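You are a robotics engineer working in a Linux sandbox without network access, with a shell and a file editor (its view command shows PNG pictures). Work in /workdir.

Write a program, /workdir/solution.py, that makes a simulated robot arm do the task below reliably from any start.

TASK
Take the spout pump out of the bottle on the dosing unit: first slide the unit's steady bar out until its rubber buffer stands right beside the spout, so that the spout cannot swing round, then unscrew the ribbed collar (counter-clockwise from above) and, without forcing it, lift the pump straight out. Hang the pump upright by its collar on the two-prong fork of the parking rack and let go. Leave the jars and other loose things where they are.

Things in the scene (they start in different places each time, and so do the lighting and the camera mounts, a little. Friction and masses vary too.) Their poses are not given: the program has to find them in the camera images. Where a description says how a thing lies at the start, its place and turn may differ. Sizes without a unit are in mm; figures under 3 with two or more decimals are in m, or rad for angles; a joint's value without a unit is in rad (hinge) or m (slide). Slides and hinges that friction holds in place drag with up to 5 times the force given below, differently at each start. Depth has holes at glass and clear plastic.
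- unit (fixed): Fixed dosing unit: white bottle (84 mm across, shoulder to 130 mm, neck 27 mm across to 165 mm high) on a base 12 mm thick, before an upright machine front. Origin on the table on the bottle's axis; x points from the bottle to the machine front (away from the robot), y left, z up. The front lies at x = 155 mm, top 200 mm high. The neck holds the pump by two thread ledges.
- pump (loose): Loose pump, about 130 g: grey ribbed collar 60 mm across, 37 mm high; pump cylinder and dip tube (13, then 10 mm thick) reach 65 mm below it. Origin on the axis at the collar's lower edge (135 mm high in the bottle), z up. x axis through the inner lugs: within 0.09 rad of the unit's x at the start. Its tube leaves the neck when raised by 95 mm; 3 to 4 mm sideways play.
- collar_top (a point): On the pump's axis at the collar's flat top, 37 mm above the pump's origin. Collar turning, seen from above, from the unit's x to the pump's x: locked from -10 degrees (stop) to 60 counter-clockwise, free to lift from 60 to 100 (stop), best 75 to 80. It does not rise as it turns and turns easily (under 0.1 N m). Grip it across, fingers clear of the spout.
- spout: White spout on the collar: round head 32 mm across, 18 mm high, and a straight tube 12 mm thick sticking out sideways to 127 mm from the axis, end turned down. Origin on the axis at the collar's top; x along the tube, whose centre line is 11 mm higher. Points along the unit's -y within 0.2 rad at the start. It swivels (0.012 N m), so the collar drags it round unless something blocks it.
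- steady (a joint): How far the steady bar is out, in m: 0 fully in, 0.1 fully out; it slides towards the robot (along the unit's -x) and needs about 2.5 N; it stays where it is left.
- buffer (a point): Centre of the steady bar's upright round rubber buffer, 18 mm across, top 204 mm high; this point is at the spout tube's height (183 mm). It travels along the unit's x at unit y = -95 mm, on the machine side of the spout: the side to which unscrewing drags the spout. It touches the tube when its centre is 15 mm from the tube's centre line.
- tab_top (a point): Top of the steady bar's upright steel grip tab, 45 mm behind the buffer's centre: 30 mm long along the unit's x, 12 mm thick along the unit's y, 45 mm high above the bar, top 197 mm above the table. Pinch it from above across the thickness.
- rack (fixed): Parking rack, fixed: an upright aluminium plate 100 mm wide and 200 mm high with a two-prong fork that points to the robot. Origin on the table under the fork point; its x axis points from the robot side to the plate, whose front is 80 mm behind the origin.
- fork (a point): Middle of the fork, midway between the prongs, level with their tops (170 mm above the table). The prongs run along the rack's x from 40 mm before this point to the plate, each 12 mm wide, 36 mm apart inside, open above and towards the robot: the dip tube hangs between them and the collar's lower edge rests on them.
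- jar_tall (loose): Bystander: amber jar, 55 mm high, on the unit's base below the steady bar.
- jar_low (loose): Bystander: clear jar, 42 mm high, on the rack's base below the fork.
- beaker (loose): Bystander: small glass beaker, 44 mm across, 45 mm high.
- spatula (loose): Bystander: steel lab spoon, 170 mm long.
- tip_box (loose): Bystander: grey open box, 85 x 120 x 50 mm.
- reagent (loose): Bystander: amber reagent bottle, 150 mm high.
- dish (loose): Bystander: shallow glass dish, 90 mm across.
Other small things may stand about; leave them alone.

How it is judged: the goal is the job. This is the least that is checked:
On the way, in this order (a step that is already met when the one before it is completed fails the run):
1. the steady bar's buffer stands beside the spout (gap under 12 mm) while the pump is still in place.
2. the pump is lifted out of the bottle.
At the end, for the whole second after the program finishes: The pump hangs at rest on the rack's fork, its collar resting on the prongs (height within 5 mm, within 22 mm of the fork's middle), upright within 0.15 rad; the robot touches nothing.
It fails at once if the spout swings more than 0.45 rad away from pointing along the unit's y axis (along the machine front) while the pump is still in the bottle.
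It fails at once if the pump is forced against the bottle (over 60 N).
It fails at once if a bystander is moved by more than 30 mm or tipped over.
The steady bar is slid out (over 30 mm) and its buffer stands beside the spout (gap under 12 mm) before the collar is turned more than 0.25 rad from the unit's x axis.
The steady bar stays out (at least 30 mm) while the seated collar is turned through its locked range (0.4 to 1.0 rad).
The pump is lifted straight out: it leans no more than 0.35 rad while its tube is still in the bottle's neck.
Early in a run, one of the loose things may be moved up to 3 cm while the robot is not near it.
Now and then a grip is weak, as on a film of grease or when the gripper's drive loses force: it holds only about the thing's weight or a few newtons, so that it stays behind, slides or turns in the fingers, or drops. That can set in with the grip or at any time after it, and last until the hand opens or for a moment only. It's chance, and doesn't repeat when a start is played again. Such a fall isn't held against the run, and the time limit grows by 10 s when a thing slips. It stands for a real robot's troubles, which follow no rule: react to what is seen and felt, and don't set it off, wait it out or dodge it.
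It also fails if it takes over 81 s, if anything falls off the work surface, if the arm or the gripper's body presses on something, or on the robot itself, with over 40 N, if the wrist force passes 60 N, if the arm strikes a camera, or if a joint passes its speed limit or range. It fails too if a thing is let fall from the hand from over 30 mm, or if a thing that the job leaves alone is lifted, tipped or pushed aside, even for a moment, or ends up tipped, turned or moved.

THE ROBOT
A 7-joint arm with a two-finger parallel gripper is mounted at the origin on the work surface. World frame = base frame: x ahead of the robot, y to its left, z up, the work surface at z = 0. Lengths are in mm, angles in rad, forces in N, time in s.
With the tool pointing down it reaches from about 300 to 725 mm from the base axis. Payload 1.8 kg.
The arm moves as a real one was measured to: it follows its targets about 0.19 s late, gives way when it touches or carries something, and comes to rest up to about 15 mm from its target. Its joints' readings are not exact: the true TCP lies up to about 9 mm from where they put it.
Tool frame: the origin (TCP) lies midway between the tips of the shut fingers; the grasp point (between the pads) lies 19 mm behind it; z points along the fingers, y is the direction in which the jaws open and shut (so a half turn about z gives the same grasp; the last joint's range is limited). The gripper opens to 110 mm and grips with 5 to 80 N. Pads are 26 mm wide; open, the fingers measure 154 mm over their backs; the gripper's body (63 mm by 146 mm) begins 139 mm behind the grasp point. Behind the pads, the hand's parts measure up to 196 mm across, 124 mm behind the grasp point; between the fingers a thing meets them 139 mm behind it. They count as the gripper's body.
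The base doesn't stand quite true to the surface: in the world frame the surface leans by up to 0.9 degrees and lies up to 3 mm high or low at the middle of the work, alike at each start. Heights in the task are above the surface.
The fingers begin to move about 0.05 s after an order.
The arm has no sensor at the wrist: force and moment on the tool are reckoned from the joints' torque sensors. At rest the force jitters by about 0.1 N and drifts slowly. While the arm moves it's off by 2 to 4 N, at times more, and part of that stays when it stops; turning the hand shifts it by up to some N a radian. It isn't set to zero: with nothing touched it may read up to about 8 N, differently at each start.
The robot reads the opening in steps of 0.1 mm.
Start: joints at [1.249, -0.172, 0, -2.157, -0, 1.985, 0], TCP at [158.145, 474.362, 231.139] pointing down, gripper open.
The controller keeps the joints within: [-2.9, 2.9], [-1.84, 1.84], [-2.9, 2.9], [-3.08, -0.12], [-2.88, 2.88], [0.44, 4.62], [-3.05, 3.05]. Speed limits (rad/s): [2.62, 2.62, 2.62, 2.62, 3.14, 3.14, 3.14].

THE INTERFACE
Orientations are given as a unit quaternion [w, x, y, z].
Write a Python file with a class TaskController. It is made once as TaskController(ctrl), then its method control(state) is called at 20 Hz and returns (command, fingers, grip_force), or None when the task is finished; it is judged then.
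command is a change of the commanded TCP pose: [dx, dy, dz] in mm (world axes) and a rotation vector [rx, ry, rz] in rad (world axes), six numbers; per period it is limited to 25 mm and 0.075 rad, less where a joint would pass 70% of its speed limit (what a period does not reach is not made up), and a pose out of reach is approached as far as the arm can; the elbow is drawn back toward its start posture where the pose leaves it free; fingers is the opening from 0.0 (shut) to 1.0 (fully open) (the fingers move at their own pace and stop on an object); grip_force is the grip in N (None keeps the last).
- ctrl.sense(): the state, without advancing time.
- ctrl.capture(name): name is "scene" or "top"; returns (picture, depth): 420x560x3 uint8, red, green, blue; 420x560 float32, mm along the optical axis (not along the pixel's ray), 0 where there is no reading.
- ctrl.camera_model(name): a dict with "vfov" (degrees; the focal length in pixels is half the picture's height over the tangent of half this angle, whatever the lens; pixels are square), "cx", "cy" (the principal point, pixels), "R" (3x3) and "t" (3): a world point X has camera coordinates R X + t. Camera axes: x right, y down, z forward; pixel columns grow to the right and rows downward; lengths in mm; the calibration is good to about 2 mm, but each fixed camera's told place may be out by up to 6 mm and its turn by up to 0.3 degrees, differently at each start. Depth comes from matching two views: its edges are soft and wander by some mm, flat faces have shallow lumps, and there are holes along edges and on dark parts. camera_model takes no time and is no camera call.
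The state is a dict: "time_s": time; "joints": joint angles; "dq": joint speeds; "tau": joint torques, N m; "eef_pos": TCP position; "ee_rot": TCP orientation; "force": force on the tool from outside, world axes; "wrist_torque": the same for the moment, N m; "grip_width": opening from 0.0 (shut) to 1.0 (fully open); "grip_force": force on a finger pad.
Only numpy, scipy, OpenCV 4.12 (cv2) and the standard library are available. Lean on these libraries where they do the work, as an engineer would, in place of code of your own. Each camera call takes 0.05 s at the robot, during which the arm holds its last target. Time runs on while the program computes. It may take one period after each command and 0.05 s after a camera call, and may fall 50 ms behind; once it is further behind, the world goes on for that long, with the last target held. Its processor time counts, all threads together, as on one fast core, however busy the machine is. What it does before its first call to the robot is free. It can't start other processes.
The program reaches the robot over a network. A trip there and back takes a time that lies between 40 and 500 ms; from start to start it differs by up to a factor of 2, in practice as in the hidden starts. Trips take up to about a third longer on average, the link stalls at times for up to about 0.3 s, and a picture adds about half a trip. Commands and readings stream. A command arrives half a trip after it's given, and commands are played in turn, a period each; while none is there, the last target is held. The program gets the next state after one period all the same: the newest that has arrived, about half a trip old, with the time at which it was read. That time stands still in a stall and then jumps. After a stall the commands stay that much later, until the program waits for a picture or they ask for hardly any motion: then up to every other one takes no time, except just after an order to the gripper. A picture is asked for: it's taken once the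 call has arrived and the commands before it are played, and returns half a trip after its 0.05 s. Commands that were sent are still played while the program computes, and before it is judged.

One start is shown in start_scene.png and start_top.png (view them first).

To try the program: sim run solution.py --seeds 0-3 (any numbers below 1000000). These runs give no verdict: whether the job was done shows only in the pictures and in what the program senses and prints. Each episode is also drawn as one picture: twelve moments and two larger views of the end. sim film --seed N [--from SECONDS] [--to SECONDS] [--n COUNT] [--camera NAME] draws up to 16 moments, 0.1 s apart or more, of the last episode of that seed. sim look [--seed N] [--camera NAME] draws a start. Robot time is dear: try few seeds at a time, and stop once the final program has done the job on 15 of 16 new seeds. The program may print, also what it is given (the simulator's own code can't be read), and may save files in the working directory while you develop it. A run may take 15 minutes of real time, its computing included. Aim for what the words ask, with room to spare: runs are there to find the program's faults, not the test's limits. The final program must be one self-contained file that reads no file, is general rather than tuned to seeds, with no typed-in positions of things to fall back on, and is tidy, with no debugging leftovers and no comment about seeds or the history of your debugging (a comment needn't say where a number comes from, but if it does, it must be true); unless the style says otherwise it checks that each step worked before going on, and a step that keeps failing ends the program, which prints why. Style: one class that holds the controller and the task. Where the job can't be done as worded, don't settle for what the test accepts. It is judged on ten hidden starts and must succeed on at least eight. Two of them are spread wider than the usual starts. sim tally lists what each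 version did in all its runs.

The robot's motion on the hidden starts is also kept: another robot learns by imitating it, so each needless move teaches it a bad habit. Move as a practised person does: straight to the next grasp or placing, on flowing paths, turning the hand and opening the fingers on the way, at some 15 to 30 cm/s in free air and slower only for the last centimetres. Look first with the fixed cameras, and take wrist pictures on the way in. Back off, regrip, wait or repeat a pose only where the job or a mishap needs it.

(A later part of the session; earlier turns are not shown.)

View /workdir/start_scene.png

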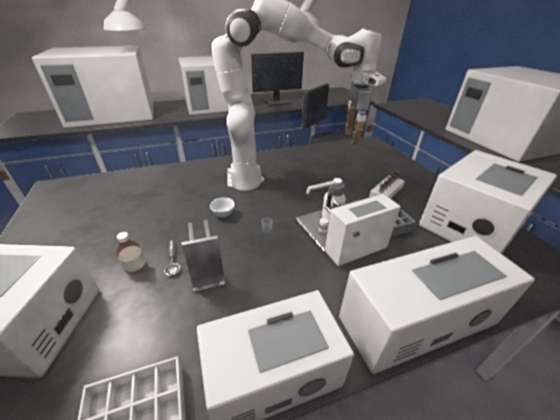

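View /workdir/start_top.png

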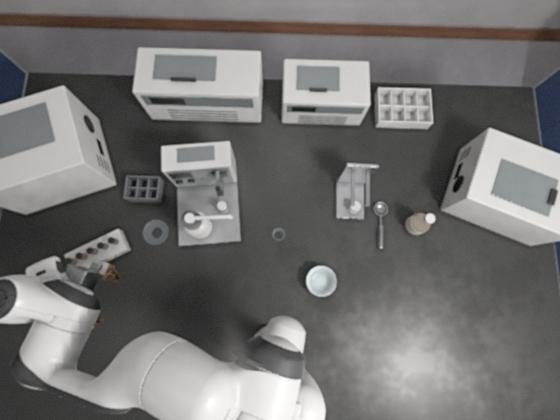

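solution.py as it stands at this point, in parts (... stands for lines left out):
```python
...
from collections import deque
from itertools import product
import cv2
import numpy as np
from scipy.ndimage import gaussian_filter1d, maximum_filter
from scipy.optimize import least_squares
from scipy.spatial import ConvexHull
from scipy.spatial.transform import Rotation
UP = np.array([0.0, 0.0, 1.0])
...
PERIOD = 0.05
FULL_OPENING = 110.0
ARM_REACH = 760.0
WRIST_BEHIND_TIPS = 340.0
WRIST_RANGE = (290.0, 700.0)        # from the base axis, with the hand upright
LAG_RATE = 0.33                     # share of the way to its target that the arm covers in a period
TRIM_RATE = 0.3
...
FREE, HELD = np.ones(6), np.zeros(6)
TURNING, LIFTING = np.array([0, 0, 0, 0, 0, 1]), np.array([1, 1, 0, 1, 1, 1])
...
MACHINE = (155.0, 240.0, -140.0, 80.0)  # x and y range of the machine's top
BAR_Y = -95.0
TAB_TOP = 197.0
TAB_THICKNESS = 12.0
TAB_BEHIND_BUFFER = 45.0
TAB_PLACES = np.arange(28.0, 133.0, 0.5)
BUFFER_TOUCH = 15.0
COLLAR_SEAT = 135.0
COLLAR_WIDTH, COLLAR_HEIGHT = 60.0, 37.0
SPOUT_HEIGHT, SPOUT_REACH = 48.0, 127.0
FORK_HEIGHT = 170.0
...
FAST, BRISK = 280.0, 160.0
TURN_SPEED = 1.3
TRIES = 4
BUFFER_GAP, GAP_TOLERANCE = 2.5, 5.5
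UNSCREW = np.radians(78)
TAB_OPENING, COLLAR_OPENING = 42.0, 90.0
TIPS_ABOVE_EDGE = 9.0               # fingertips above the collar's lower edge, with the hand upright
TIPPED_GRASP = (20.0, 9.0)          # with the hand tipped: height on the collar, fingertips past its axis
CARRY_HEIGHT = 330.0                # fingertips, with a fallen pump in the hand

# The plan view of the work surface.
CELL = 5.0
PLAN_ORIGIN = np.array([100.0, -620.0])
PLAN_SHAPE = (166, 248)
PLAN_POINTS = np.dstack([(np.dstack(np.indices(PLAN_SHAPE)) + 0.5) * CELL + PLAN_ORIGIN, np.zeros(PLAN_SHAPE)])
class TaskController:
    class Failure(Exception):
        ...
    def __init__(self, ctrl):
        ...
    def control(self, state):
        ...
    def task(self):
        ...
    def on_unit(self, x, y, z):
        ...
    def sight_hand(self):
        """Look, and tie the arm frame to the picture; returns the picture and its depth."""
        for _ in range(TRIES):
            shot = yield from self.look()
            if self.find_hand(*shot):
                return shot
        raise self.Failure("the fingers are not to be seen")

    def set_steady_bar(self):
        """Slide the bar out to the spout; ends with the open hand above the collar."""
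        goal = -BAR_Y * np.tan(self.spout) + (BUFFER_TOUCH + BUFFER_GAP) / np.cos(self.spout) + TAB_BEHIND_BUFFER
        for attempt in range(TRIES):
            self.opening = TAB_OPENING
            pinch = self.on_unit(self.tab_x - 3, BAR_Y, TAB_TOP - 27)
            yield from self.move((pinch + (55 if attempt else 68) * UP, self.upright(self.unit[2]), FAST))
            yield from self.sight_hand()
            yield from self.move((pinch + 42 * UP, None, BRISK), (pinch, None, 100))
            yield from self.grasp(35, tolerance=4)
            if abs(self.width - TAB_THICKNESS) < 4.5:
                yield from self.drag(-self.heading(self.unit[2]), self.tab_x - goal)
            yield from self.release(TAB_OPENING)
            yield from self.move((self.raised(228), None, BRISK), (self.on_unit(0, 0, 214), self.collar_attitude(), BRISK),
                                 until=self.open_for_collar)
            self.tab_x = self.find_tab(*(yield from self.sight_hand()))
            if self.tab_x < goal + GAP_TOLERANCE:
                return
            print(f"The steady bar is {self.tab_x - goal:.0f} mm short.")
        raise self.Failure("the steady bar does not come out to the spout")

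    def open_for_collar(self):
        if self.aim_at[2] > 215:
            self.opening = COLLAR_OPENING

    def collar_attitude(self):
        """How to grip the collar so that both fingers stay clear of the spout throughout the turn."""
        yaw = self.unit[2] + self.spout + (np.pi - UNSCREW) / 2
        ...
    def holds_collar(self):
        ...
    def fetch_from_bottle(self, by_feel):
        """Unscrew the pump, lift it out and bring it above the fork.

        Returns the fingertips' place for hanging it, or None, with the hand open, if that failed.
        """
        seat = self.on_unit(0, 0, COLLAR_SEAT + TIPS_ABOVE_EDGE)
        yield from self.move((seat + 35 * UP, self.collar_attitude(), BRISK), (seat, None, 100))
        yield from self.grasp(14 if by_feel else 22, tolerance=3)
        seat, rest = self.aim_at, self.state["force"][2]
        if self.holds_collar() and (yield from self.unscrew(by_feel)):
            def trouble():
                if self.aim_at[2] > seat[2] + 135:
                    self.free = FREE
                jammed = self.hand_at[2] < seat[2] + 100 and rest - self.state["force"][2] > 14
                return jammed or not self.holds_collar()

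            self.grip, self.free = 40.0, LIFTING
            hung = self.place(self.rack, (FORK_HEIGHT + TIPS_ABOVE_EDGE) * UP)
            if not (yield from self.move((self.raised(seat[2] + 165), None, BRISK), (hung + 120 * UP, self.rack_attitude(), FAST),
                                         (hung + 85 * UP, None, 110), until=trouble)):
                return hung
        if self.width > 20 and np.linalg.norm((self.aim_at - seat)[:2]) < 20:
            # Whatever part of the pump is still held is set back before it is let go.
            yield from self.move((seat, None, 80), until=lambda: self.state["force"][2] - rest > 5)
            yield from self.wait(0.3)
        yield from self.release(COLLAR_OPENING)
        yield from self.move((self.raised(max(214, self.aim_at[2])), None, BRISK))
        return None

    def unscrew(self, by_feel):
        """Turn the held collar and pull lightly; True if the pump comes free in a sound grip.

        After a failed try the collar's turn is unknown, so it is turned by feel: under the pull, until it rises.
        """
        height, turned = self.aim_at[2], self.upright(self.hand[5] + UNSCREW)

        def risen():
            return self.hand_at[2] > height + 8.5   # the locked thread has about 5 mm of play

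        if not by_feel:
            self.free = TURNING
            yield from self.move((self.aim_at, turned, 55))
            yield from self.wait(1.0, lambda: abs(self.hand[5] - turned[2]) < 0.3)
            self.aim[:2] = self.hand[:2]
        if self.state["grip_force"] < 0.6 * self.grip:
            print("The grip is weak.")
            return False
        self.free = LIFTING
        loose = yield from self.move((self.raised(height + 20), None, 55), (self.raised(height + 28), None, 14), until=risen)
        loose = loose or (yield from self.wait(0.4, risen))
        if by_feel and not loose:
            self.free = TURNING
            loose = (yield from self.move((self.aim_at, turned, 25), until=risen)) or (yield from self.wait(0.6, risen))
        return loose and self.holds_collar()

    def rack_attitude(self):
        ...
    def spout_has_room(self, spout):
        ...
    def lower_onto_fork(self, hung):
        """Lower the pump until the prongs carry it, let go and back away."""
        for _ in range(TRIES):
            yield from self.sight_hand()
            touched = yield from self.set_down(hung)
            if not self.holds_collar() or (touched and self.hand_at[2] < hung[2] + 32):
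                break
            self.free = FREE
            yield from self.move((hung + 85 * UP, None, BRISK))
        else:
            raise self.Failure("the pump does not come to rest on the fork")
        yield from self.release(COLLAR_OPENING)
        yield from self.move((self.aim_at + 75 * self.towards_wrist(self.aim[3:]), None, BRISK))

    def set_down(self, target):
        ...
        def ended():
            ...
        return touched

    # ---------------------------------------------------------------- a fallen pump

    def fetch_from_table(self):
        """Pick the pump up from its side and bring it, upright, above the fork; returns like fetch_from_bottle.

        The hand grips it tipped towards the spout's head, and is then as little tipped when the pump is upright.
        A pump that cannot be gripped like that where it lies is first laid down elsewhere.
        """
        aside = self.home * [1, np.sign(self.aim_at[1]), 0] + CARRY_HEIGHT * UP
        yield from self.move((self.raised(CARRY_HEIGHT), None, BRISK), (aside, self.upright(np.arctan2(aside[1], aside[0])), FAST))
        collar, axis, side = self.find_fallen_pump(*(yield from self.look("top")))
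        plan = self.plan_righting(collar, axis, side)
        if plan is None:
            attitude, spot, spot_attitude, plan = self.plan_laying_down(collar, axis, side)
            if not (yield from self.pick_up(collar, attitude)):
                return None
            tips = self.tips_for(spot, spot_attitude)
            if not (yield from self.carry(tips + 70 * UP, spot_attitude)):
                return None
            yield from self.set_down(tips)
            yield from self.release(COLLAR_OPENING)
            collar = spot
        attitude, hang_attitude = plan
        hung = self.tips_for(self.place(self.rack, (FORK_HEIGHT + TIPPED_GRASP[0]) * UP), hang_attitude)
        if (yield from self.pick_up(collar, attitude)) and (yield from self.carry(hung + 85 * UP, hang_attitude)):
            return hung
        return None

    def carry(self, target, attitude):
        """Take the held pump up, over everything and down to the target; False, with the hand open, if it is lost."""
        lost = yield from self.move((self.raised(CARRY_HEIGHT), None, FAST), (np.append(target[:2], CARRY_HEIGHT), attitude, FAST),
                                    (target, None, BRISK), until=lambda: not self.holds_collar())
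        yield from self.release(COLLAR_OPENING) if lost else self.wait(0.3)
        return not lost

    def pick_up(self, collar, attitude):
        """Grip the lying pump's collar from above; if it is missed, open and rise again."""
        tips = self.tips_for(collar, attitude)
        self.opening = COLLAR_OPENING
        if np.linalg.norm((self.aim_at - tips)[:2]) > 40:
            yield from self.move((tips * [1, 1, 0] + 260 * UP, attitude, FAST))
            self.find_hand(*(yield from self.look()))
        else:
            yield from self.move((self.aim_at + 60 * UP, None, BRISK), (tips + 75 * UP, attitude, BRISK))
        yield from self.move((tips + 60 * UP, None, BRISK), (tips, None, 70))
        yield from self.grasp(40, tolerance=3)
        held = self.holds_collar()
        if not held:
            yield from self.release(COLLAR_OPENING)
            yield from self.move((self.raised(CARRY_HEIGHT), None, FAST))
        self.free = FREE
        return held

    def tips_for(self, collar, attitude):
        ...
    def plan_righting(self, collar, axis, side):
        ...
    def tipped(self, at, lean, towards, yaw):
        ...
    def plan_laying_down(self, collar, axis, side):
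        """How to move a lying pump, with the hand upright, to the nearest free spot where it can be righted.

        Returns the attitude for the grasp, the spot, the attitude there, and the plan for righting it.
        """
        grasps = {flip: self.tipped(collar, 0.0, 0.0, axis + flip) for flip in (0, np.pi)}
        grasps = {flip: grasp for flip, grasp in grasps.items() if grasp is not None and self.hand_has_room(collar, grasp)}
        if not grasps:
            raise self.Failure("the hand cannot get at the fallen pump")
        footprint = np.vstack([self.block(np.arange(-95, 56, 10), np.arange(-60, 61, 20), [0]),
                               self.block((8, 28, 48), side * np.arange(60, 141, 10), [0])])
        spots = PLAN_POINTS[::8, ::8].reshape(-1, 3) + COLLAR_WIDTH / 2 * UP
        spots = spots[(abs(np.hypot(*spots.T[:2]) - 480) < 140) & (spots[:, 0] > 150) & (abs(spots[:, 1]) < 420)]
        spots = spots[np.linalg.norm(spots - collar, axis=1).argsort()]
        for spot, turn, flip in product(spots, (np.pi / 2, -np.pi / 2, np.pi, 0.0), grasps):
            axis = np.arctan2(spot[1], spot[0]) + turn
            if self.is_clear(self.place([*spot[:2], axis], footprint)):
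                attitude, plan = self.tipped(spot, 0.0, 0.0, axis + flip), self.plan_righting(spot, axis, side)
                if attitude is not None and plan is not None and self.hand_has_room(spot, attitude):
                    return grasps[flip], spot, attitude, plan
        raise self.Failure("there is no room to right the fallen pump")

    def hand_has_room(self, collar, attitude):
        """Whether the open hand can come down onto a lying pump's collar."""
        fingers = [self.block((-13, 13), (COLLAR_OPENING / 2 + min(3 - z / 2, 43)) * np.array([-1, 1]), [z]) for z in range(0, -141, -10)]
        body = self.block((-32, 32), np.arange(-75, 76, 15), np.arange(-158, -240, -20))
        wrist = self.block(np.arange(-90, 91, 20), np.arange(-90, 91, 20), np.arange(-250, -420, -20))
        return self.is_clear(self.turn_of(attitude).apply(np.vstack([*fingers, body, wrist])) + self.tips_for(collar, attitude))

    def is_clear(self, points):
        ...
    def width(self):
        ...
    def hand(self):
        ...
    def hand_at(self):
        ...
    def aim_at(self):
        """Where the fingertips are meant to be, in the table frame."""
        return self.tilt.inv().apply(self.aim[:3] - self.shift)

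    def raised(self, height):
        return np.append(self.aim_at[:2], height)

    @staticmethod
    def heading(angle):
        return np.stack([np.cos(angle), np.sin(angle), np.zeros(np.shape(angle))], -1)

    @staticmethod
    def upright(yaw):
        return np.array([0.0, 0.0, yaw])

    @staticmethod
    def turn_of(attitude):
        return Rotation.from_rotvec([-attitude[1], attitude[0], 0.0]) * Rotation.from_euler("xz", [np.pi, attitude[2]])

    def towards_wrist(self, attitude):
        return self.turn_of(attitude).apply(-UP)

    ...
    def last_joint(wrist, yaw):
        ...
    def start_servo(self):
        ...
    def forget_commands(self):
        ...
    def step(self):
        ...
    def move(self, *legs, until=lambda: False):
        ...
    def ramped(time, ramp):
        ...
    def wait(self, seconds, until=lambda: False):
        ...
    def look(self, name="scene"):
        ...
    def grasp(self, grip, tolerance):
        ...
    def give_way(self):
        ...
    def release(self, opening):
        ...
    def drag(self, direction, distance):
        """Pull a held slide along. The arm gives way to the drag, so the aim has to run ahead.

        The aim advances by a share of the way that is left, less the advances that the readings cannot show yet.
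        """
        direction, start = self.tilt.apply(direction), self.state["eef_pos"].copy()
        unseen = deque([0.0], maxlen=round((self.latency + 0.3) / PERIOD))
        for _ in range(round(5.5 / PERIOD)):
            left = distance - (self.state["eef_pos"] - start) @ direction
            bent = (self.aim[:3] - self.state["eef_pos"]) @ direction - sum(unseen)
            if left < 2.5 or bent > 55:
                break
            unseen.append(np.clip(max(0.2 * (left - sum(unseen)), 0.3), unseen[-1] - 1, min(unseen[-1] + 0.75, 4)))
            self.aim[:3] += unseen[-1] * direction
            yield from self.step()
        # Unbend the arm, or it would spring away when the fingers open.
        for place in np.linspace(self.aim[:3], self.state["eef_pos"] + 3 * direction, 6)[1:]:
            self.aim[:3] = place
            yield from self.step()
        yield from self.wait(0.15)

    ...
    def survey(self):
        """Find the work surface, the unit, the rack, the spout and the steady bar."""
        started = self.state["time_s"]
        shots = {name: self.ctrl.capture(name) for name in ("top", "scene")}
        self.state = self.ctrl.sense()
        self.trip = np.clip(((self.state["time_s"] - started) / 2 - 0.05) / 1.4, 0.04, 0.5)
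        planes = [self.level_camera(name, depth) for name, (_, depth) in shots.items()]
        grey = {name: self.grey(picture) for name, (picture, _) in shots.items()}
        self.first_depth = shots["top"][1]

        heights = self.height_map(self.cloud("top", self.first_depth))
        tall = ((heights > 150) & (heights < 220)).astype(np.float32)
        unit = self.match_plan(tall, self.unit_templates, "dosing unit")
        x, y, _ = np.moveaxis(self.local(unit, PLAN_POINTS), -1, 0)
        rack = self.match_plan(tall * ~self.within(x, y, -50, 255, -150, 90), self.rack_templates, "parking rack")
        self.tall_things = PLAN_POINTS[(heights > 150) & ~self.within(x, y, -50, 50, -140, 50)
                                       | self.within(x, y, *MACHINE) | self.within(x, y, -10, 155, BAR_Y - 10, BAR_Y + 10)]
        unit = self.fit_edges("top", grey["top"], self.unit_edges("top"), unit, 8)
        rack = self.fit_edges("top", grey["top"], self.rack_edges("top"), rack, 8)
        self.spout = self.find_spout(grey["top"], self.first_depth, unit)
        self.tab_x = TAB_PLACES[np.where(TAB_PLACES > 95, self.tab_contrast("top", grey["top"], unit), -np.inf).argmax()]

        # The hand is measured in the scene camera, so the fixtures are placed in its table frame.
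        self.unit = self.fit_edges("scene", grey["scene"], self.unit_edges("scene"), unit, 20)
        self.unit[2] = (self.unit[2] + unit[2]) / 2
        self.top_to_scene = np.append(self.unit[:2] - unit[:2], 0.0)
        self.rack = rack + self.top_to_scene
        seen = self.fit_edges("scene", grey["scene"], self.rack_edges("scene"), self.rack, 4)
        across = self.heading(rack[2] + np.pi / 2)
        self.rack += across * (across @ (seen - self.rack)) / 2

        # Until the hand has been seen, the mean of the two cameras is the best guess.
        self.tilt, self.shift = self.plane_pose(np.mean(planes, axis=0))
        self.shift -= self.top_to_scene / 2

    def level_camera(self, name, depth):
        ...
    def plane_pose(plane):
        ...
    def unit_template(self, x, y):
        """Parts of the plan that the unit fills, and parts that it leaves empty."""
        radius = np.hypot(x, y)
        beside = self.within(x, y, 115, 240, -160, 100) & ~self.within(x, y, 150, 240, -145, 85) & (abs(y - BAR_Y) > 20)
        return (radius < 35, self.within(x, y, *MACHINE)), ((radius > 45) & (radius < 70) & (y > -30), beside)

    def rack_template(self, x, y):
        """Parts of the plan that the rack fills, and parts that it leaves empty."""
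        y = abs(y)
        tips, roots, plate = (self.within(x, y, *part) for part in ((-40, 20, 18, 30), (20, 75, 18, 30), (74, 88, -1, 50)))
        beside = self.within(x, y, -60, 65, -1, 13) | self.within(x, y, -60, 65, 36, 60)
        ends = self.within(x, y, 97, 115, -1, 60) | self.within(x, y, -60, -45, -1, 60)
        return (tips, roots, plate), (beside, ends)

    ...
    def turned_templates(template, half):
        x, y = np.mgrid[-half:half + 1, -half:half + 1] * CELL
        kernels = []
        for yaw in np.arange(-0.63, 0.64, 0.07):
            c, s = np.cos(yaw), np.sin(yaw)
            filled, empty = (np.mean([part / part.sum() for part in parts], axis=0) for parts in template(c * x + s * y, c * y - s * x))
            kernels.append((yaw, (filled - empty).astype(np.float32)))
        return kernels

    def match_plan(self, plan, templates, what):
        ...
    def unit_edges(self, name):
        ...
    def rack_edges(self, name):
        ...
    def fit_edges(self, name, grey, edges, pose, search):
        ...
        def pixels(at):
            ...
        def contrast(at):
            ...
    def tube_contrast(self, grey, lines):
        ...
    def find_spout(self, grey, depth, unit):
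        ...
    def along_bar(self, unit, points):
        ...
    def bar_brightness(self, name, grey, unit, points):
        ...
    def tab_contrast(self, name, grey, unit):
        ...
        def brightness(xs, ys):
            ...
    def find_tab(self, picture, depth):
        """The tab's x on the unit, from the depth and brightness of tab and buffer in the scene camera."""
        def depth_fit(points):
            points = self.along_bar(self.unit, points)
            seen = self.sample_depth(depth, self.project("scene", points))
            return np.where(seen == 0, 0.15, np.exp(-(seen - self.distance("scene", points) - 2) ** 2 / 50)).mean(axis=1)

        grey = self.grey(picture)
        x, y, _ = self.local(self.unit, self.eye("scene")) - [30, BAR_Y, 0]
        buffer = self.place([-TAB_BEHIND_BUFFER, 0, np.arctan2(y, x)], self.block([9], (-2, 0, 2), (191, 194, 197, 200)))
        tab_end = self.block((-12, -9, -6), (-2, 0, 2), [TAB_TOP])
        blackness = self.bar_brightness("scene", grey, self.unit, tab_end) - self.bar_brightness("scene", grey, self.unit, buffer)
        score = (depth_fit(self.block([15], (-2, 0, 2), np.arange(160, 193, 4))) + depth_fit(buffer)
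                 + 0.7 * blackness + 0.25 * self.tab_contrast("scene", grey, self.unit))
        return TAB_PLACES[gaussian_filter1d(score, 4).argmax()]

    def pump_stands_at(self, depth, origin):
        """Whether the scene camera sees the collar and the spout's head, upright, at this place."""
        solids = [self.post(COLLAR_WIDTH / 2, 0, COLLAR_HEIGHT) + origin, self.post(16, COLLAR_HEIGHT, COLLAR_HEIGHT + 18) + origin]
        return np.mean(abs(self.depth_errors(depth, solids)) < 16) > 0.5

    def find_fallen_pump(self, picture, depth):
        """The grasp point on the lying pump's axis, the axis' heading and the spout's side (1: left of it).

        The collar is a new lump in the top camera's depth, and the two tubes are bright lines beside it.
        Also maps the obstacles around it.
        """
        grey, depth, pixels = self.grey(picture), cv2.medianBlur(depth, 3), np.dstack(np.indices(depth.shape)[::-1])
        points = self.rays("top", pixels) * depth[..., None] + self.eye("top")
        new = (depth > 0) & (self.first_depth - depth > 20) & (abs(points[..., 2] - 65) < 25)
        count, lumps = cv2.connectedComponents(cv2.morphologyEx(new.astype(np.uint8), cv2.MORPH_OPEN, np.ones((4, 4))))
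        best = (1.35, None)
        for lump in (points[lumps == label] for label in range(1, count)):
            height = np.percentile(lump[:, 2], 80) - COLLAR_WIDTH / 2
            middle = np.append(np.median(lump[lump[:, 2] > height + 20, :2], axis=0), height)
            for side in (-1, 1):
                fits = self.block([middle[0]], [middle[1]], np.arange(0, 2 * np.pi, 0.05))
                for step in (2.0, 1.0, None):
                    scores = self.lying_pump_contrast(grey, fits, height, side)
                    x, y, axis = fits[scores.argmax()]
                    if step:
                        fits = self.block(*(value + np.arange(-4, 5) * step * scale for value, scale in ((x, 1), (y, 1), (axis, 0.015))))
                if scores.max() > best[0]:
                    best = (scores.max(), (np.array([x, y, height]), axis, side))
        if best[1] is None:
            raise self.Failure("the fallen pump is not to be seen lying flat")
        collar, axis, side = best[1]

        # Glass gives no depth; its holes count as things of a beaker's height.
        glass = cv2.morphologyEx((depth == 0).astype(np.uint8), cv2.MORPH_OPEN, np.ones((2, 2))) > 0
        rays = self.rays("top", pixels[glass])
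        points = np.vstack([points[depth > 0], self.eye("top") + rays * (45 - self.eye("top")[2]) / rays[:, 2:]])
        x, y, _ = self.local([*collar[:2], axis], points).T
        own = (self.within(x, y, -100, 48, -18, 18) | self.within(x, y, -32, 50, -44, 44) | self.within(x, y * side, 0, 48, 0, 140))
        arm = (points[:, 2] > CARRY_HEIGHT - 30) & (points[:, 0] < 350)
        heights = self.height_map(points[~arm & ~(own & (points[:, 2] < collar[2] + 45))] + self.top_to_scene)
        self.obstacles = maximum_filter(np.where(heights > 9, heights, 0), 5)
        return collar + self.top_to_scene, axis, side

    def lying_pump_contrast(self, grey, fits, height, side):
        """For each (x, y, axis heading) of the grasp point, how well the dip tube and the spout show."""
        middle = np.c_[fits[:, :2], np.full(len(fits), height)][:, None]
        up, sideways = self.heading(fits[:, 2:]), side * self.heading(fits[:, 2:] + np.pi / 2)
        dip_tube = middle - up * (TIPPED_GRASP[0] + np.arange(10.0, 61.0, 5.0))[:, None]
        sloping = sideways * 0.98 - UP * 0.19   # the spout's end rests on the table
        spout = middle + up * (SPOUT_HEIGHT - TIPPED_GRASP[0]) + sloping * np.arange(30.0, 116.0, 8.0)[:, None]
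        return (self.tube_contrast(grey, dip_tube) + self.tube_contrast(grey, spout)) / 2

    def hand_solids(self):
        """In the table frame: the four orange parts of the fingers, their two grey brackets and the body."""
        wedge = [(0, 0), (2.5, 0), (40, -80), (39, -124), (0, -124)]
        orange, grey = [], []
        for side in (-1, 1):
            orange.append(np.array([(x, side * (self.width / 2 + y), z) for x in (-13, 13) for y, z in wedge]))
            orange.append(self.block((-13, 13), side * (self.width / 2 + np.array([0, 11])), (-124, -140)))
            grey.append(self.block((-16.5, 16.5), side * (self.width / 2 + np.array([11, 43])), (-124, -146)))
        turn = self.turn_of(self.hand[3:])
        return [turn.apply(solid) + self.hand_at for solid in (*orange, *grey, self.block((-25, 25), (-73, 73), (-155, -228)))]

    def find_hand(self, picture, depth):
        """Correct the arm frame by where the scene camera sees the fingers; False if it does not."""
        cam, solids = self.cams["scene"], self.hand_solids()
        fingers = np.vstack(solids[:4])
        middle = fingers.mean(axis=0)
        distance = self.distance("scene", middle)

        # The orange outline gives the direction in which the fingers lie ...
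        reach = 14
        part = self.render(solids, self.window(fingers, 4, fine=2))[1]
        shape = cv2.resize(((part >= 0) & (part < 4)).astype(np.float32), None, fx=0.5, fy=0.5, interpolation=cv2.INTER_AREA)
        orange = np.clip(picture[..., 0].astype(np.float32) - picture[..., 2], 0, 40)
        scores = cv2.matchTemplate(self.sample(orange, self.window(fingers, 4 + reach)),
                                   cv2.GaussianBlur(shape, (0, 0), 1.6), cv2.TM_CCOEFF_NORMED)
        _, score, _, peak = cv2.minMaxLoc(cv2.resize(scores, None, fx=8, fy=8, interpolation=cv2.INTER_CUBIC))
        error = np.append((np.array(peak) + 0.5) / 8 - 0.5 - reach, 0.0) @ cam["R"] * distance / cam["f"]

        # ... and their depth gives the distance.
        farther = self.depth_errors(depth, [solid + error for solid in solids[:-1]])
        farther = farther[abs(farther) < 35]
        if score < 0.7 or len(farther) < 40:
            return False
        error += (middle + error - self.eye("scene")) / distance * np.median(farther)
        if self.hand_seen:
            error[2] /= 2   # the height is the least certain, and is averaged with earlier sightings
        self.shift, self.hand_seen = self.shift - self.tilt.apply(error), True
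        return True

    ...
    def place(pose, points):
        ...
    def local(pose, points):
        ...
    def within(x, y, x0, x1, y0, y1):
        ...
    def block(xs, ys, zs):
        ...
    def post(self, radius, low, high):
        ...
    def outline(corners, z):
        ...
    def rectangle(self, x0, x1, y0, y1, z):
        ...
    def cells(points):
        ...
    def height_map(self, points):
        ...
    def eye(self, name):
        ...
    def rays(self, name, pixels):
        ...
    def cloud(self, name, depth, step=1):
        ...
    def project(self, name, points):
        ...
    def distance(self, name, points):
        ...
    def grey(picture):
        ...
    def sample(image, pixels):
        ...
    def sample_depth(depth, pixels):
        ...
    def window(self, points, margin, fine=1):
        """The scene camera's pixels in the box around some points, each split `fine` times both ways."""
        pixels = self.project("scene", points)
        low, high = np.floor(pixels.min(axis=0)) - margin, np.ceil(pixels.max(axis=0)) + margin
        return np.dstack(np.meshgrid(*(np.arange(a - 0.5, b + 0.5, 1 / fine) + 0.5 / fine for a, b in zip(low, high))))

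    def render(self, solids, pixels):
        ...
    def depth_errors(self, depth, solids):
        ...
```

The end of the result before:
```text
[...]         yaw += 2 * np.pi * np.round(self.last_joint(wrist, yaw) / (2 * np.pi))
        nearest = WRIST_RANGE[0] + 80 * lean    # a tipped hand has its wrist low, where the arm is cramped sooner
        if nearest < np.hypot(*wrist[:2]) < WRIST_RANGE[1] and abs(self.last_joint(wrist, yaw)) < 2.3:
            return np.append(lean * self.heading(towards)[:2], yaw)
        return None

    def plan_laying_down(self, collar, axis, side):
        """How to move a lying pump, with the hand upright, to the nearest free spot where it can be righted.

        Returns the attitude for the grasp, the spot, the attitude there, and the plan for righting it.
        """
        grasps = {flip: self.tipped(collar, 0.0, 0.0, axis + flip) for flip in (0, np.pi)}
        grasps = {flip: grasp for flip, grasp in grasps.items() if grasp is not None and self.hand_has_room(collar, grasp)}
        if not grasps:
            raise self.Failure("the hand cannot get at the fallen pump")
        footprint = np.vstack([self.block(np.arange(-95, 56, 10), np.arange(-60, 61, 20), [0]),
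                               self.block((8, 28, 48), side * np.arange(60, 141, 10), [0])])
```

```bash
cd /workdir; python3 - <<'E'
s=open('solution.py').read()
def rep(a,b):
    global s
    assert s.count(a)==1,a
    s=s.replace(a,b)
rep('''        """Look, and tie the arm frame to the picture; returns the picture and its depth."""
        for _ in range(TRIES):
            shot = yield from self.look()
            if self.find_hand(*shot):
''','''        """Look, and tie the arm frame to the picture, or else keep the last tie; returns picture and depth."""
        for _ in range(TRIES):
            shot = yield from self.look()
            self.find_hand(*shot)
            if self.hand_seen:
''')
rep('''where the scene camera sees the fingers; False if it does not."""''','''where the scene camera sees the fingers, if it does."""''')
rep('''len(farther) < 40:
            return False''','''len(farther) < 40:
            return''')
rep('''        if self.hand_seen:
            error[2] /= 2 ''','''        if self.hand_seen:
            if np.linalg.norm(error) > 20:
                return
            error[2] /= 2 ''')
rep('''self.tilt.apply(error), True
        return True
''','''self.tilt.apply(error), True
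''')
rep('''            yield from self.move((self.raised(228), None, BRISK), (self.on_unit(0, 0, 214), self.collar_attitude(), BRISK),
                                 until=self.open_for_collar)
''','''            yield from self.move((self.raised(CLEAR_HEIGHT + 14), None, BRISK),
                                 (self.on_unit(0, 0, CLEAR_HEIGHT), self.collar_attitude(), BRISK),
                                 until=self.open_when_clear)
''')
rep('''    def open_for_collar(self):
        if self.aim_at[2] > 215:''','''    def open_when_clear(self):
        if self.aim_at[2] > CLEAR_HEIGHT:''')
rep("max(214, self.aim_at[2])","max(CLEAR_HEIGHT, self.aim_at[2])")
rep("CARRY_HEIGHT = 330.0 ","CLEAR_HEIGHT = 214.0                # fingertips, above the unit's highest part\nCARRY_HEIGHT = 330.0 ")
rep('''            if not (yield from self.move((self.raised(seat[2] + 165), None, BRISK), (hung + 120 * UP, self.rack_attitude(), FAST),
                                         (hung + 85 * UP, None, 110), until=trouble)):
''','''            if not (yield from self.move((self.raised(seat[2] + 175), None, BRISK),
                                         (hung + 130 * UP, self.rack_attitude(), FAST),
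                                         (hung + 85 * UP, None, 130), until=trouble)):
''')
rep("self.aim_at[2] > seat[2] + 135","self.aim_at[2] > seat[2] + 145")
rep('''        loose = yield from self.move((self.raised(height + 20), None, 55), (self.raised(height + 28), None, 14), until=risen)
''','''        pull = (self.raised(height + 20), None, 55), (self.raised(height + 28), None, 14)
        loose = yield from self.move(*pull, until=risen)
''')
rep('''            loose = (yield from self.move((self.aim_at, turned, 25), until=risen)) or (yield from self.wait(0.6, risen))
''','''            loose = yield from self.move((self.aim_at, turned, 25), until=risen)
            loose = loose or (yield from self.wait(0.6, risen))
''')
rep("The hand grips it tipped towards the spout's head, and is then as little tipped when the pump is upright.","The hand grips it tipped towards the spout's head, so that it need not lie level to hold the pump upright.")
rep('''        yield from self.move((self.raised(CARRY_HEIGHT), None, BRISK), (aside, self.upright(np.arctan2(aside[1], aside[0])), FAST))
''','''        yield from self.move((self.raised(CARRY_HEIGHT), None, BRISK),
                             (aside, self.upright(np.arctan2(aside[1], aside[0])), FAST))
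''')
rep("np.sign(self.aim_at[1])","np.copysign(1, self.aim_at[1])")
rep('''        lost = yield from self.move((self.raised(CARRY_HEIGHT), None, FAST), (np.append(target[:2], CARRY_HEIGHT), attitude, FAST),
''','''        lost = yield from self.move((self.raised(CARRY_HEIGHT), None, FAST),
                                    (np.append(target[:2], CARRY_HEIGHT), attitude, FAST),
''')
rep('''        yield from self.release(COLLAR_OPENING) if lost else self.wait(0.3)
''','''        if lost:
            yield from self.release(COLLAR_OPENING)
        yield from self.wait(0.3)
''')
rep("(tips * [1, 1, 0] + 260 * UP, attitude, FAST))\n            self.find_hand(*(yield from self.look()))","(np.append(tips[:2], 260), attitude, FAST))\n            yield from self.sight_hand()")
rep('''        grasps = {flip: grasp for flip, grasp in grasps.items() if grasp is not None and self.hand_has_room(collar, grasp)}
''','''        grasps = {flip: grasp for flip, grasp in grasps.items()
                  if grasp is not None and self.hand_has_room(collar, grasp)}
''')
rep('''        fingers = [self.block((-13, 13), (COLLAR_OPENING / 2 + min(3 - z / 2, 43)) * np.array([-1, 1]), [z]) for z in range(0, -141, -10)]
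''','''        backs = [(COLLAR_OPENING / 2 + min(3 - z / 2, 43), z) for z in range(0, -141, -10)]
        fingers = [self.block((-13, 13), (-y, y), [z]) for y, z in backs]
''')
rep('''        return self.is_clear(self.turn_of(attitude).apply(np.vstack([*fingers, body, wrist])) + self.tips_for(collar, attitude))
''','''        hand = self.turn_of(attitude).apply(np.vstack([*fingers, body, wrist]))
        return self.is_clear(hand + self.tips_for(collar, attitude))
''')
rep("""            unseen.append(np.clip(max(0.2 * (left - sum(unseen)), 0.3), unseen[-1] - 1, min(unseen[-1] + 0.75, 4)))
""","""            wanted = np.clip(0.2 * (left - sum(unseen)), 0.3, 4.0)
            unseen.append(np.clip(wanted, unseen[-1] - 1.0, unseen[-1] + 0.75))
""")
rep('''        self.tall_things = PLAN_POINTS[(heights > 150) & ~self.within(x, y, -50, 50, -140, 50)
                                       | self.within(x, y, *MACHINE) | self.within(x, y, -10, 155, BAR_Y - 10, BAR_Y + 10)]
''','''        pump, bar = self.within(x, y, -50, 50, -140, 50), self.within(x, y, -10, 155, BAR_Y - 10, BAR_Y + 10)
        self.tall_things = PLAN_POINTS[((heights > 150) & ~pump) | bar | self.within(x, y, *MACHINE)]
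''')
rep('''        self.tab_x = TAB_PLACES[np.where(TAB_PLACES > 95, self.tab_contrast("top", grey["top"], unit), -np.inf).argmax()]
''','''        contrast = self.tab_contrast("top", grey["top"], unit)
        self.tab_x = TAB_PLACES[np.where(TAB_PLACES > 95, contrast, -np.inf).argmax()]     # the bar is not yet out
''')
rep('''        beside = self.within(x, y, 115, 240, -160, 100) & ~self.within(x, y, 150, 240, -145, 85) & (abs(y - BAR_Y) > 20)
        return (radius < 35, self.within(x, y, *MACHINE)), ((radius > 45) & (radius < 70) & (y > -30), beside)
''','''        round_pump = (radius > 45) & (radius < 70) & (y > -30)
        round_machine = self.within(x, y, 115, 240, -160, 100) & ~self.within(x, y, 150, 240, -145, 85)
        return (radius < 35, self.within(x, y, *MACHINE)), (round_pump, round_machine & (abs(y - BAR_Y) > 20))
''')
rep('''        tips, roots, plate = (self.within(x, y, *part) for part in ((-40, 20, 18, 30), (20, 75, 18, 30), (74, 88, -1, 50)))
''','''        tips, roots = self.within(x, y, -40, 20, 18, 30), self.within(x, y, 20, 75, 18, 30)
        plate = self.within(x, y, 74, 88, -1, 50)
''')
rep('''            filled, empty = (np.mean([part / part.sum() for part in parts], axis=0) for parts in template(c * x + s * y, c * y - s * x))
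''','''            filled, empty = (np.mean([part / part.sum() for part in parts], axis=0)
                             for parts in template(c * x + s * y, c * y - s * x))
''')
rep('''            return np.where(seen == 0, 0.15, np.exp(-(seen - self.distance("scene", points) - 2) ** 2 / 50)).mean(axis=1)
''','''            off = seen - self.distance("scene", points) - 2     # thin parts read a little far
            return np.where(seen == 0, 0.15, np.exp(-off ** 2 / 50)).mean(axis=1)

        def brightness(points):
            return self.bar_brightness("scene", grey, self.unit, points)
''')
rep('''        blackness = self.bar_brightness("scene", grey, self.unit, tab_end) - self.bar_brightness("scene", grey, self.unit, buffer)
        score = (depth_fit(self.block([15], (-2, 0, 2), np.arange(160, 193, 4))) + depth_fit(buffer)
                 + 0.7 * blackness + 0.25''','''        tab_back = self.block([15], (-2, 0, 2), np.arange(160, 193, 4))
        score = (depth_fit(tab_back) + depth_fit(buffer) + 0.7 * (brightness(tab_end) - brightness(buffer))
                 + 0.25''')
rep('''        solids = [self.post(COLLAR_WIDTH / 2, 0, COLLAR_HEIGHT) + origin, self.post(16, COLLAR_HEIGHT, COLLAR_HEIGHT + 18) + origin]
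        return np.mean(abs(self.depth_errors(depth, solids)) < 16) > 0.5
''','''        collar, head = self.post(COLLAR_WIDTH / 2, 0, COLLAR_HEIGHT), self.post(16, COLLAR_HEIGHT, COLLAR_HEIGHT + 18)
        return np.mean(abs(self.depth_errors(depth, [collar + origin, head + origin])) < 16) > 0.5
''')
i=s.index("    def find_fallen_pump("); j=s.index("    def lying_pump_contrast(")
s=s[:i]+'''    def find_fallen_pump(self, picture, depth):
        """The grasp point on the lying pump's axis, the axis' heading and the spout's side (1: left of it).

        The collar is a new lump in the top camera's depth, and the two tubes are bright lines beside it.
        """
        grey, depth = self.grey(picture), cv2.medianBlur(depth, 3)
        rays = self.rays("top", np.dstack(np.indices(depth.shape)[::-1]))
        points = rays * depth[..., None] + self.eye("top")
        new = (depth > 0) & (self.first_depth - depth > 20) & (abs(points[..., 2] - 65) < 25)
        count, lumps = cv2.connectedComponents(self.without_specks(new, 4).astype(np.uint8))
        fits = [self.fit_lying_pump(grey, points[lumps == label], side) for label in range(1, count) for side in (-1, 1)]
        contrast, collar, axis, side = max(fits, key=lambda fit: fit[0], default=(0, None, None, None))
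        if contrast < 1.35:
            raise self.Failure("the fallen pump is not to be seen lying flat")

        # Glass gives no depth; its holes count as things of a beaker's height.
        glass = rays[self.without_specks(depth == 0, 2)]
        glass = self.eye("top") + glass * (45 - self.eye("top")[2]) / glass[:, 2:]
        self.map_obstacles(np.vstack([points[depth > 0], glass]), collar, axis, side)
        return collar + self.top_to_scene, axis, side

    def map_obstacles(self, points, collar, axis, side):
        """Keep the heights, with a margin all round, of what the top camera sees besides the pump and the arm."""
        x, y, z = self.local([*collar[:2], axis], points).T
        pump = self.within(x, y, -100, 48, -18, 18) | self.within(x, y, -32, 50, -44, 44)
        pump = (pump | self.within(x, y * side, 0, 48, 0, 140)) & (z < collar[2] + 45)
        arm = (z > CARRY_HEIGHT - 30) & (points[:, 0] < 350)
        heights = self.height_map(points[~pump & ~arm] + self.top_to_scene)
        self.obstacles = maximum_filter(np.where(heights > 9, heights, 0), 5)

    def fit_lying_pump(self, grey, lump, side):
        """The best contrast, grasp point and axis heading if this lump is the collar; also returns the side."""
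        height = np.percentile(lump[:, 2], 80) - COLLAR_WIDTH / 2
        x, y = np.median(lump[lump[:, 2] > height + 20, :2], axis=0)
        fits, steps = self.block([x], [y], np.arange(0, 2 * np.pi, 0.05)), np.arange(-4, 5)
        for step in (2.0, 1.0):
            x, y, axis = fits[self.lying_pump_contrast(grey, fits, height, side).argmax()]
            fits = self.block(x + step * steps, y + step * steps, axis + 0.015 * step * steps)
        contrast = self.lying_pump_contrast(grey, fits, height, side)
        x, y, axis = fits[contrast.argmax()]
        return contrast.max(), np.array([x, y, height]), axis, side

'''+s[j:]
rep('''    @staticmethod
    def sample(image''','''    @staticmethod
    def without_specks(mask, size):
        return cv2.morphologyEx(mask.astype(np.uint8), cv2.MORPH_OPEN, np.ones((size, size))) > 0

    @staticmethod
    def sample(image''')
rep('''        turn = self.turn_of(self.hand[3:])
        return [turn.apply(solid) + self.hand_at for solid in (*orange, *grey, self.block((-25, 25), (-73, 73), (-155, -228)))]
''','''        body, turn = self.block((-25, 25), (-73, 73), (-155, -228)), self.turn_of(self.hand[3:])
        return [turn.apply(solid) + self.hand_at for solid in (*orange, *grey, body)]
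''')
rep('''        shape = cv2.resize(((part >= 0) & (part < 4)).astype(np.float32), None, fx=0.5, fy=0.5, interpolation=cv2.INTER_AREA)
''','''        shape = ((part >= 0) & (part < 4)).astype(np.float32)
        shape = cv2.resize(shape, None, fx=0.5, fy=0.5, interpolation=cv2.INTER_AREA)
''')
rep('''        return np.dstack(np.meshgrid(*(np.arange(a - 0.5, b + 0.5, 1 / fine) + 0.5 / fine for a, b in zip(low, high))))
''','''        columns, rows = (np.arange(a - 0.5, b + 0.5, 1 / fine) + 0.5 / fine for a, b in zip(low, high))
        return np.dstack(np.meshgrid(columns, rows))
''')
rep('''        fits = [self.fit_lying_pump(grey, points[lumps == label], side) for label in range(1, count) for side in (-1, 1)]
''','''        fits = [self.fit_lying_pump(grey, points[lumps == lump], side) for lump in range(1, count) for side in (-1, 1)]
''')
open('solution.py','w').write(s)
E
awk 'length>120{print FNR": "$0}' solution.py; wc -l solution.py; OMP_NUM_THREADS=1 python3 dev/o5.py | grep -E "^d|spot"; python3 dev/mk.py; sim run dev/run.py --seeds 18-23 | grep -v -E "printed|drawn"
```

```text
741:         buffer = self.place([-TAB_BEHIND_BUFFER, 0, np.arctan2(y, x)], self.block([9], (-2, 0, 2), (191, 194, 197, 200)))
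956 solution.py
d91547 [ 197.04 -202.55   25.62] 4.80 -1 [1.96] (array([ 0.07, -0.78, -1.48]), array([-0.78,  0.03, -0.04])) 0.40 0.00
d76335 the fallen pump is not to be seen lying flat
d43825 [507.32  17.63  27.49] 1.44 1 [1.98] None 0.11 0.01
   spot (array([0.  , 0.  , 1.44]), array([502.5, -17.5,  30. ]), array([ 0.  ,  0.  , -1.61]), (array([-0.02, -0.61, -1.61]), array([-0.94, -0.21,  0.22]))) 0.02
d40689 [ 237.78 -101.63   29.45] 6.27 -1 [2.] None 0.12 0.00
d48812 [ 588.89 -310.69   28.08] 1.48 1 [1.98] None 0.19 0.01
   spot (array([ 0.  ,  0.  , -1.67]), array([ 502.5, -297.5,   30. ]), array([ 0.  ,  0.  , -0.53]), (array([-0.53,  0.31, -0.53]), array([-0.85, -0.45, -2.65]))) 0.04
seed 18: ran (24.51 s, 0.37 s of it while the program computed)
  peaks (forces smoothed over 0.04 s; joint_speed as a share of its limit): {'wrist_N': 6.61, 'joint_speed': 0.34}
    tag 68033 unit [473.73 -46.54  -0.17] rack [470.68 322.69   0.04] spout 0.156 tab 124.0 trip 0.12
    4.83 [71] hand None [ -2.43   5.74 -12.24]
    6.48 [104] grasp [122.72 -97.66 169.64] 10.146 lat 0.25
    9.18 [158] drag 46.343 did 45.468 felt 78.532
    11.50 [199] hand None [1.93 1.76 2.48]
    11.50 [199] tab seen 79.0
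    13.29 [235] grasp [  0.12  -0.38 143.16] 57.355 lat 0.25
    15.99 [289] unscrew True 78.354 [  6.1   -2.57 152.56] -2.113
    19.56 [355] hand None [-2.43 -3.38 -1.29]
    21.52 [394] down True [-0.18 -0.39 -2.14] 56.941 [ 0.45  0.04  0.15 -2.04 -0.01  2.1  -1.64]
    23.13 [421] stands 0.971 1.12677
    The pump hangs on the fork.
seed 19: ran (25.1 s, 0.7 s of it while the program computed)
  peaks (forces smoothed over 0.04 s; joint_speed as a share of its limit): {'wrist_N': 6.35, 'joint_speed': 0.35}
    tag 85267 unit [ 447.97 -153.87   -0.17] rack [491.96 327.12   0.02] spout 0.120 tab 126.5 trip 0.09
    5.13 [77] hand None [ -3.     7.05 -11.83]
    7.03 [115] grasp [125.84 -98.39 168.6 ] 10.146 lat 0.2
    9.63 [167] drag 52.418 did 51.579 felt 74.921
    11.93 [208] hand None [-0.11  0.69  2.49]
    11.93 [208] tab seen 75.5
    13.48 [239] grasp [  0.19  -0.41 143.23] 57.562 lat 0.2
    16.23 [294] unscrew True 78.619 [  2.52  -3.39 151.88] -2.488
    20.22 [368] hand None [-3.71 -0.09 -0.06]
    22.07 [405] down True [-0.16 -2.03  0.03] 57.045 [ 0.4   0.13  0.17 -1.92 -0.04  2.07 -1.6 ]
    23.63 [432] stands 0.992 -2.4838257
    The pump hangs on the fork.
seed 20: ran (25.1 s, 0.39 s of it while the program computed)
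  peaks (forces smoothed over 0.04 s; joint_speed as a share of its limit): {'wrist_N': 7.33, 'joint_speed': 0.39}
    tag 52141 unit [ 433.12 -308.19    0.01] rack [430.83 199.46   0.19] spout -0.104 tab 129.0 trip 0.10
    5.38 [85] hand None [-3.85  2.38 -2.58]
    6.83 [114] grasp [125.37 -96.53 167.25] 10.042 lat 0.2
    9.78 [173] drag 76.321 did 75.351 felt 53.649
    11.94 [212] hand None [ 2.64 -0.71  0.38]
    11.94 [212] tab seen 53.5
    13.60 [245] grasp [ -0.05  -0.65 143.27] 57.562 lat 0.2
    16.30 [299] unscrew True 78.702 [  2.2   -2.58 152.85] -3.849
    20.32 [375] hand None [-2.34 -3.53 -1.21]
    22.18 [412] down True [ 1.33 -0.47 -0.52] 57.148 [ 0.2  -0.24  0.24 -2.34  0.05  2.13 -1.76]
    23.75 [439] stands 0.969 -2.80188
    The pump hangs on the fork.
seed 21: ran (25.01 s, 0.59 s of it while the program computed)
  peaks (forces smoothed over 0.04 s; joint_speed as a share of its limit): {'wrist_N': 8.02, 'joint_speed': 0.33}
    tag 36888 unit [531.72  79.65  -0.16] rack [ 511.15 -184.9    -0.15] spout 0.104 tab 126.5 trip 0.15
    4.80 [67] hand None [-2.31  5.74 -2.87]
    6.65 [104] grasp [125.1  -96.89 167.82] 10.146 lat 0.3
    9.60 [163] drag 53.989 did 53.617 felt 72.883
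    12.03 [204] hand None [0.57 0.97 2.67]
    12.03 [204] tab seen 70.0
    14.12 [246] grasp [ -0.55  -0.51 143.57] 57.459 lat 0.3
    16.82 [300] unscrew True 78.786 [  5.25   1.32 153.08] -0.868
    20.05 [358] hand None [ 1.39  2.75 -0.66]
    21.95 [396] down True [-0.54  1.04  0.51] 57.045 [-0.25 -0.02 -0.12 -2.11  0.01  2.12 -2.56]
    23.62 [423] stands 0.991 0.7790222
    The pump hangs on the fork.
seed 22: ran (26.28 s, 0.37 s of it while the program computed)
  peaks (forces smoothed over 0.04 s; joint_speed as a share of its limit): {'wrist_N': 8.73, 'joint_speed': 0.33}
    tag 28479 unit [408.76 -92.64   0.06] rack [578.77 279.31   0.12] spout 0.008 tab 129.0 trip 0.17
    5.05 [71] hand None [-9.92  5.34 -6.29]
    6.80 [106] grasp [129.2  -95.82 169.26] 10.146 lat 0.3
    10.00 [170] drag 65.739 did 65.288 felt 63.712
    12.38 [210] hand None [2.66 1.95 4.64]
    12.38 [210] tab seen 62.5
    14.53 [253] grasp [ -1.14  -1.58 142.48] 57.459 lat 0.3
    17.27 [308] unscrew True 78.57 [  4.18  -4.74 151.26] -2.016
    21.07 [377] hand None [-3.62 -2.55 -1.73]
    23.18 [419] down True [-2.67 -1.71 -1.84] 57.045 [ 0.33  0.28  0.11 -1.72 -0.04  2.01 -1.86]
    24.88 [446] stands 0.955 0.88861084
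    The pump hangs on the fork.
seed 23: ran (23.93 s, 0.33 s of it while the program computed)
  peaks (forces smoothed over 0.04 s; joint_speed as a share of its limit): {'wrist_N': 11.0, 'joint_speed': 0.3}
    tag 62380 unit [403.47 188.52  -0.16] rack [ 559.38 -226.68   -0.12] spout -0.032 tab 129.5 trip 0.11
    3.74 [55] hand None [-6.95  1.92 -5.81]
    5.29 [86] grasp [126.78 -94.3  169.24] 9.939 lat 0.2
    8.34 [147] drag 70.032 did 70.335 felt 59.165
    10.61 [186] hand None [ 1.87 -0.6   1.37]
    10.61 [186] tab seen 54.0
    12.62 [226] grasp [  1.18   0.99 144.56] 57.252 lat 0.25
    15.47 [283] unscrew True 80.0 [  0.62   5.42 153.85] -1.55
    19.42 [354] hand None [0.3  2.17 3.43]
    20.98 [385] down True [-2.32  4.5   5.66] 56.734 [-0.21  0.15 -0.2  -1.88  0.06  2.05 -2.5 ]
    22.57 [412] stands 0.879 0.9178467
    The pump hangs on the fork.
6 run
```

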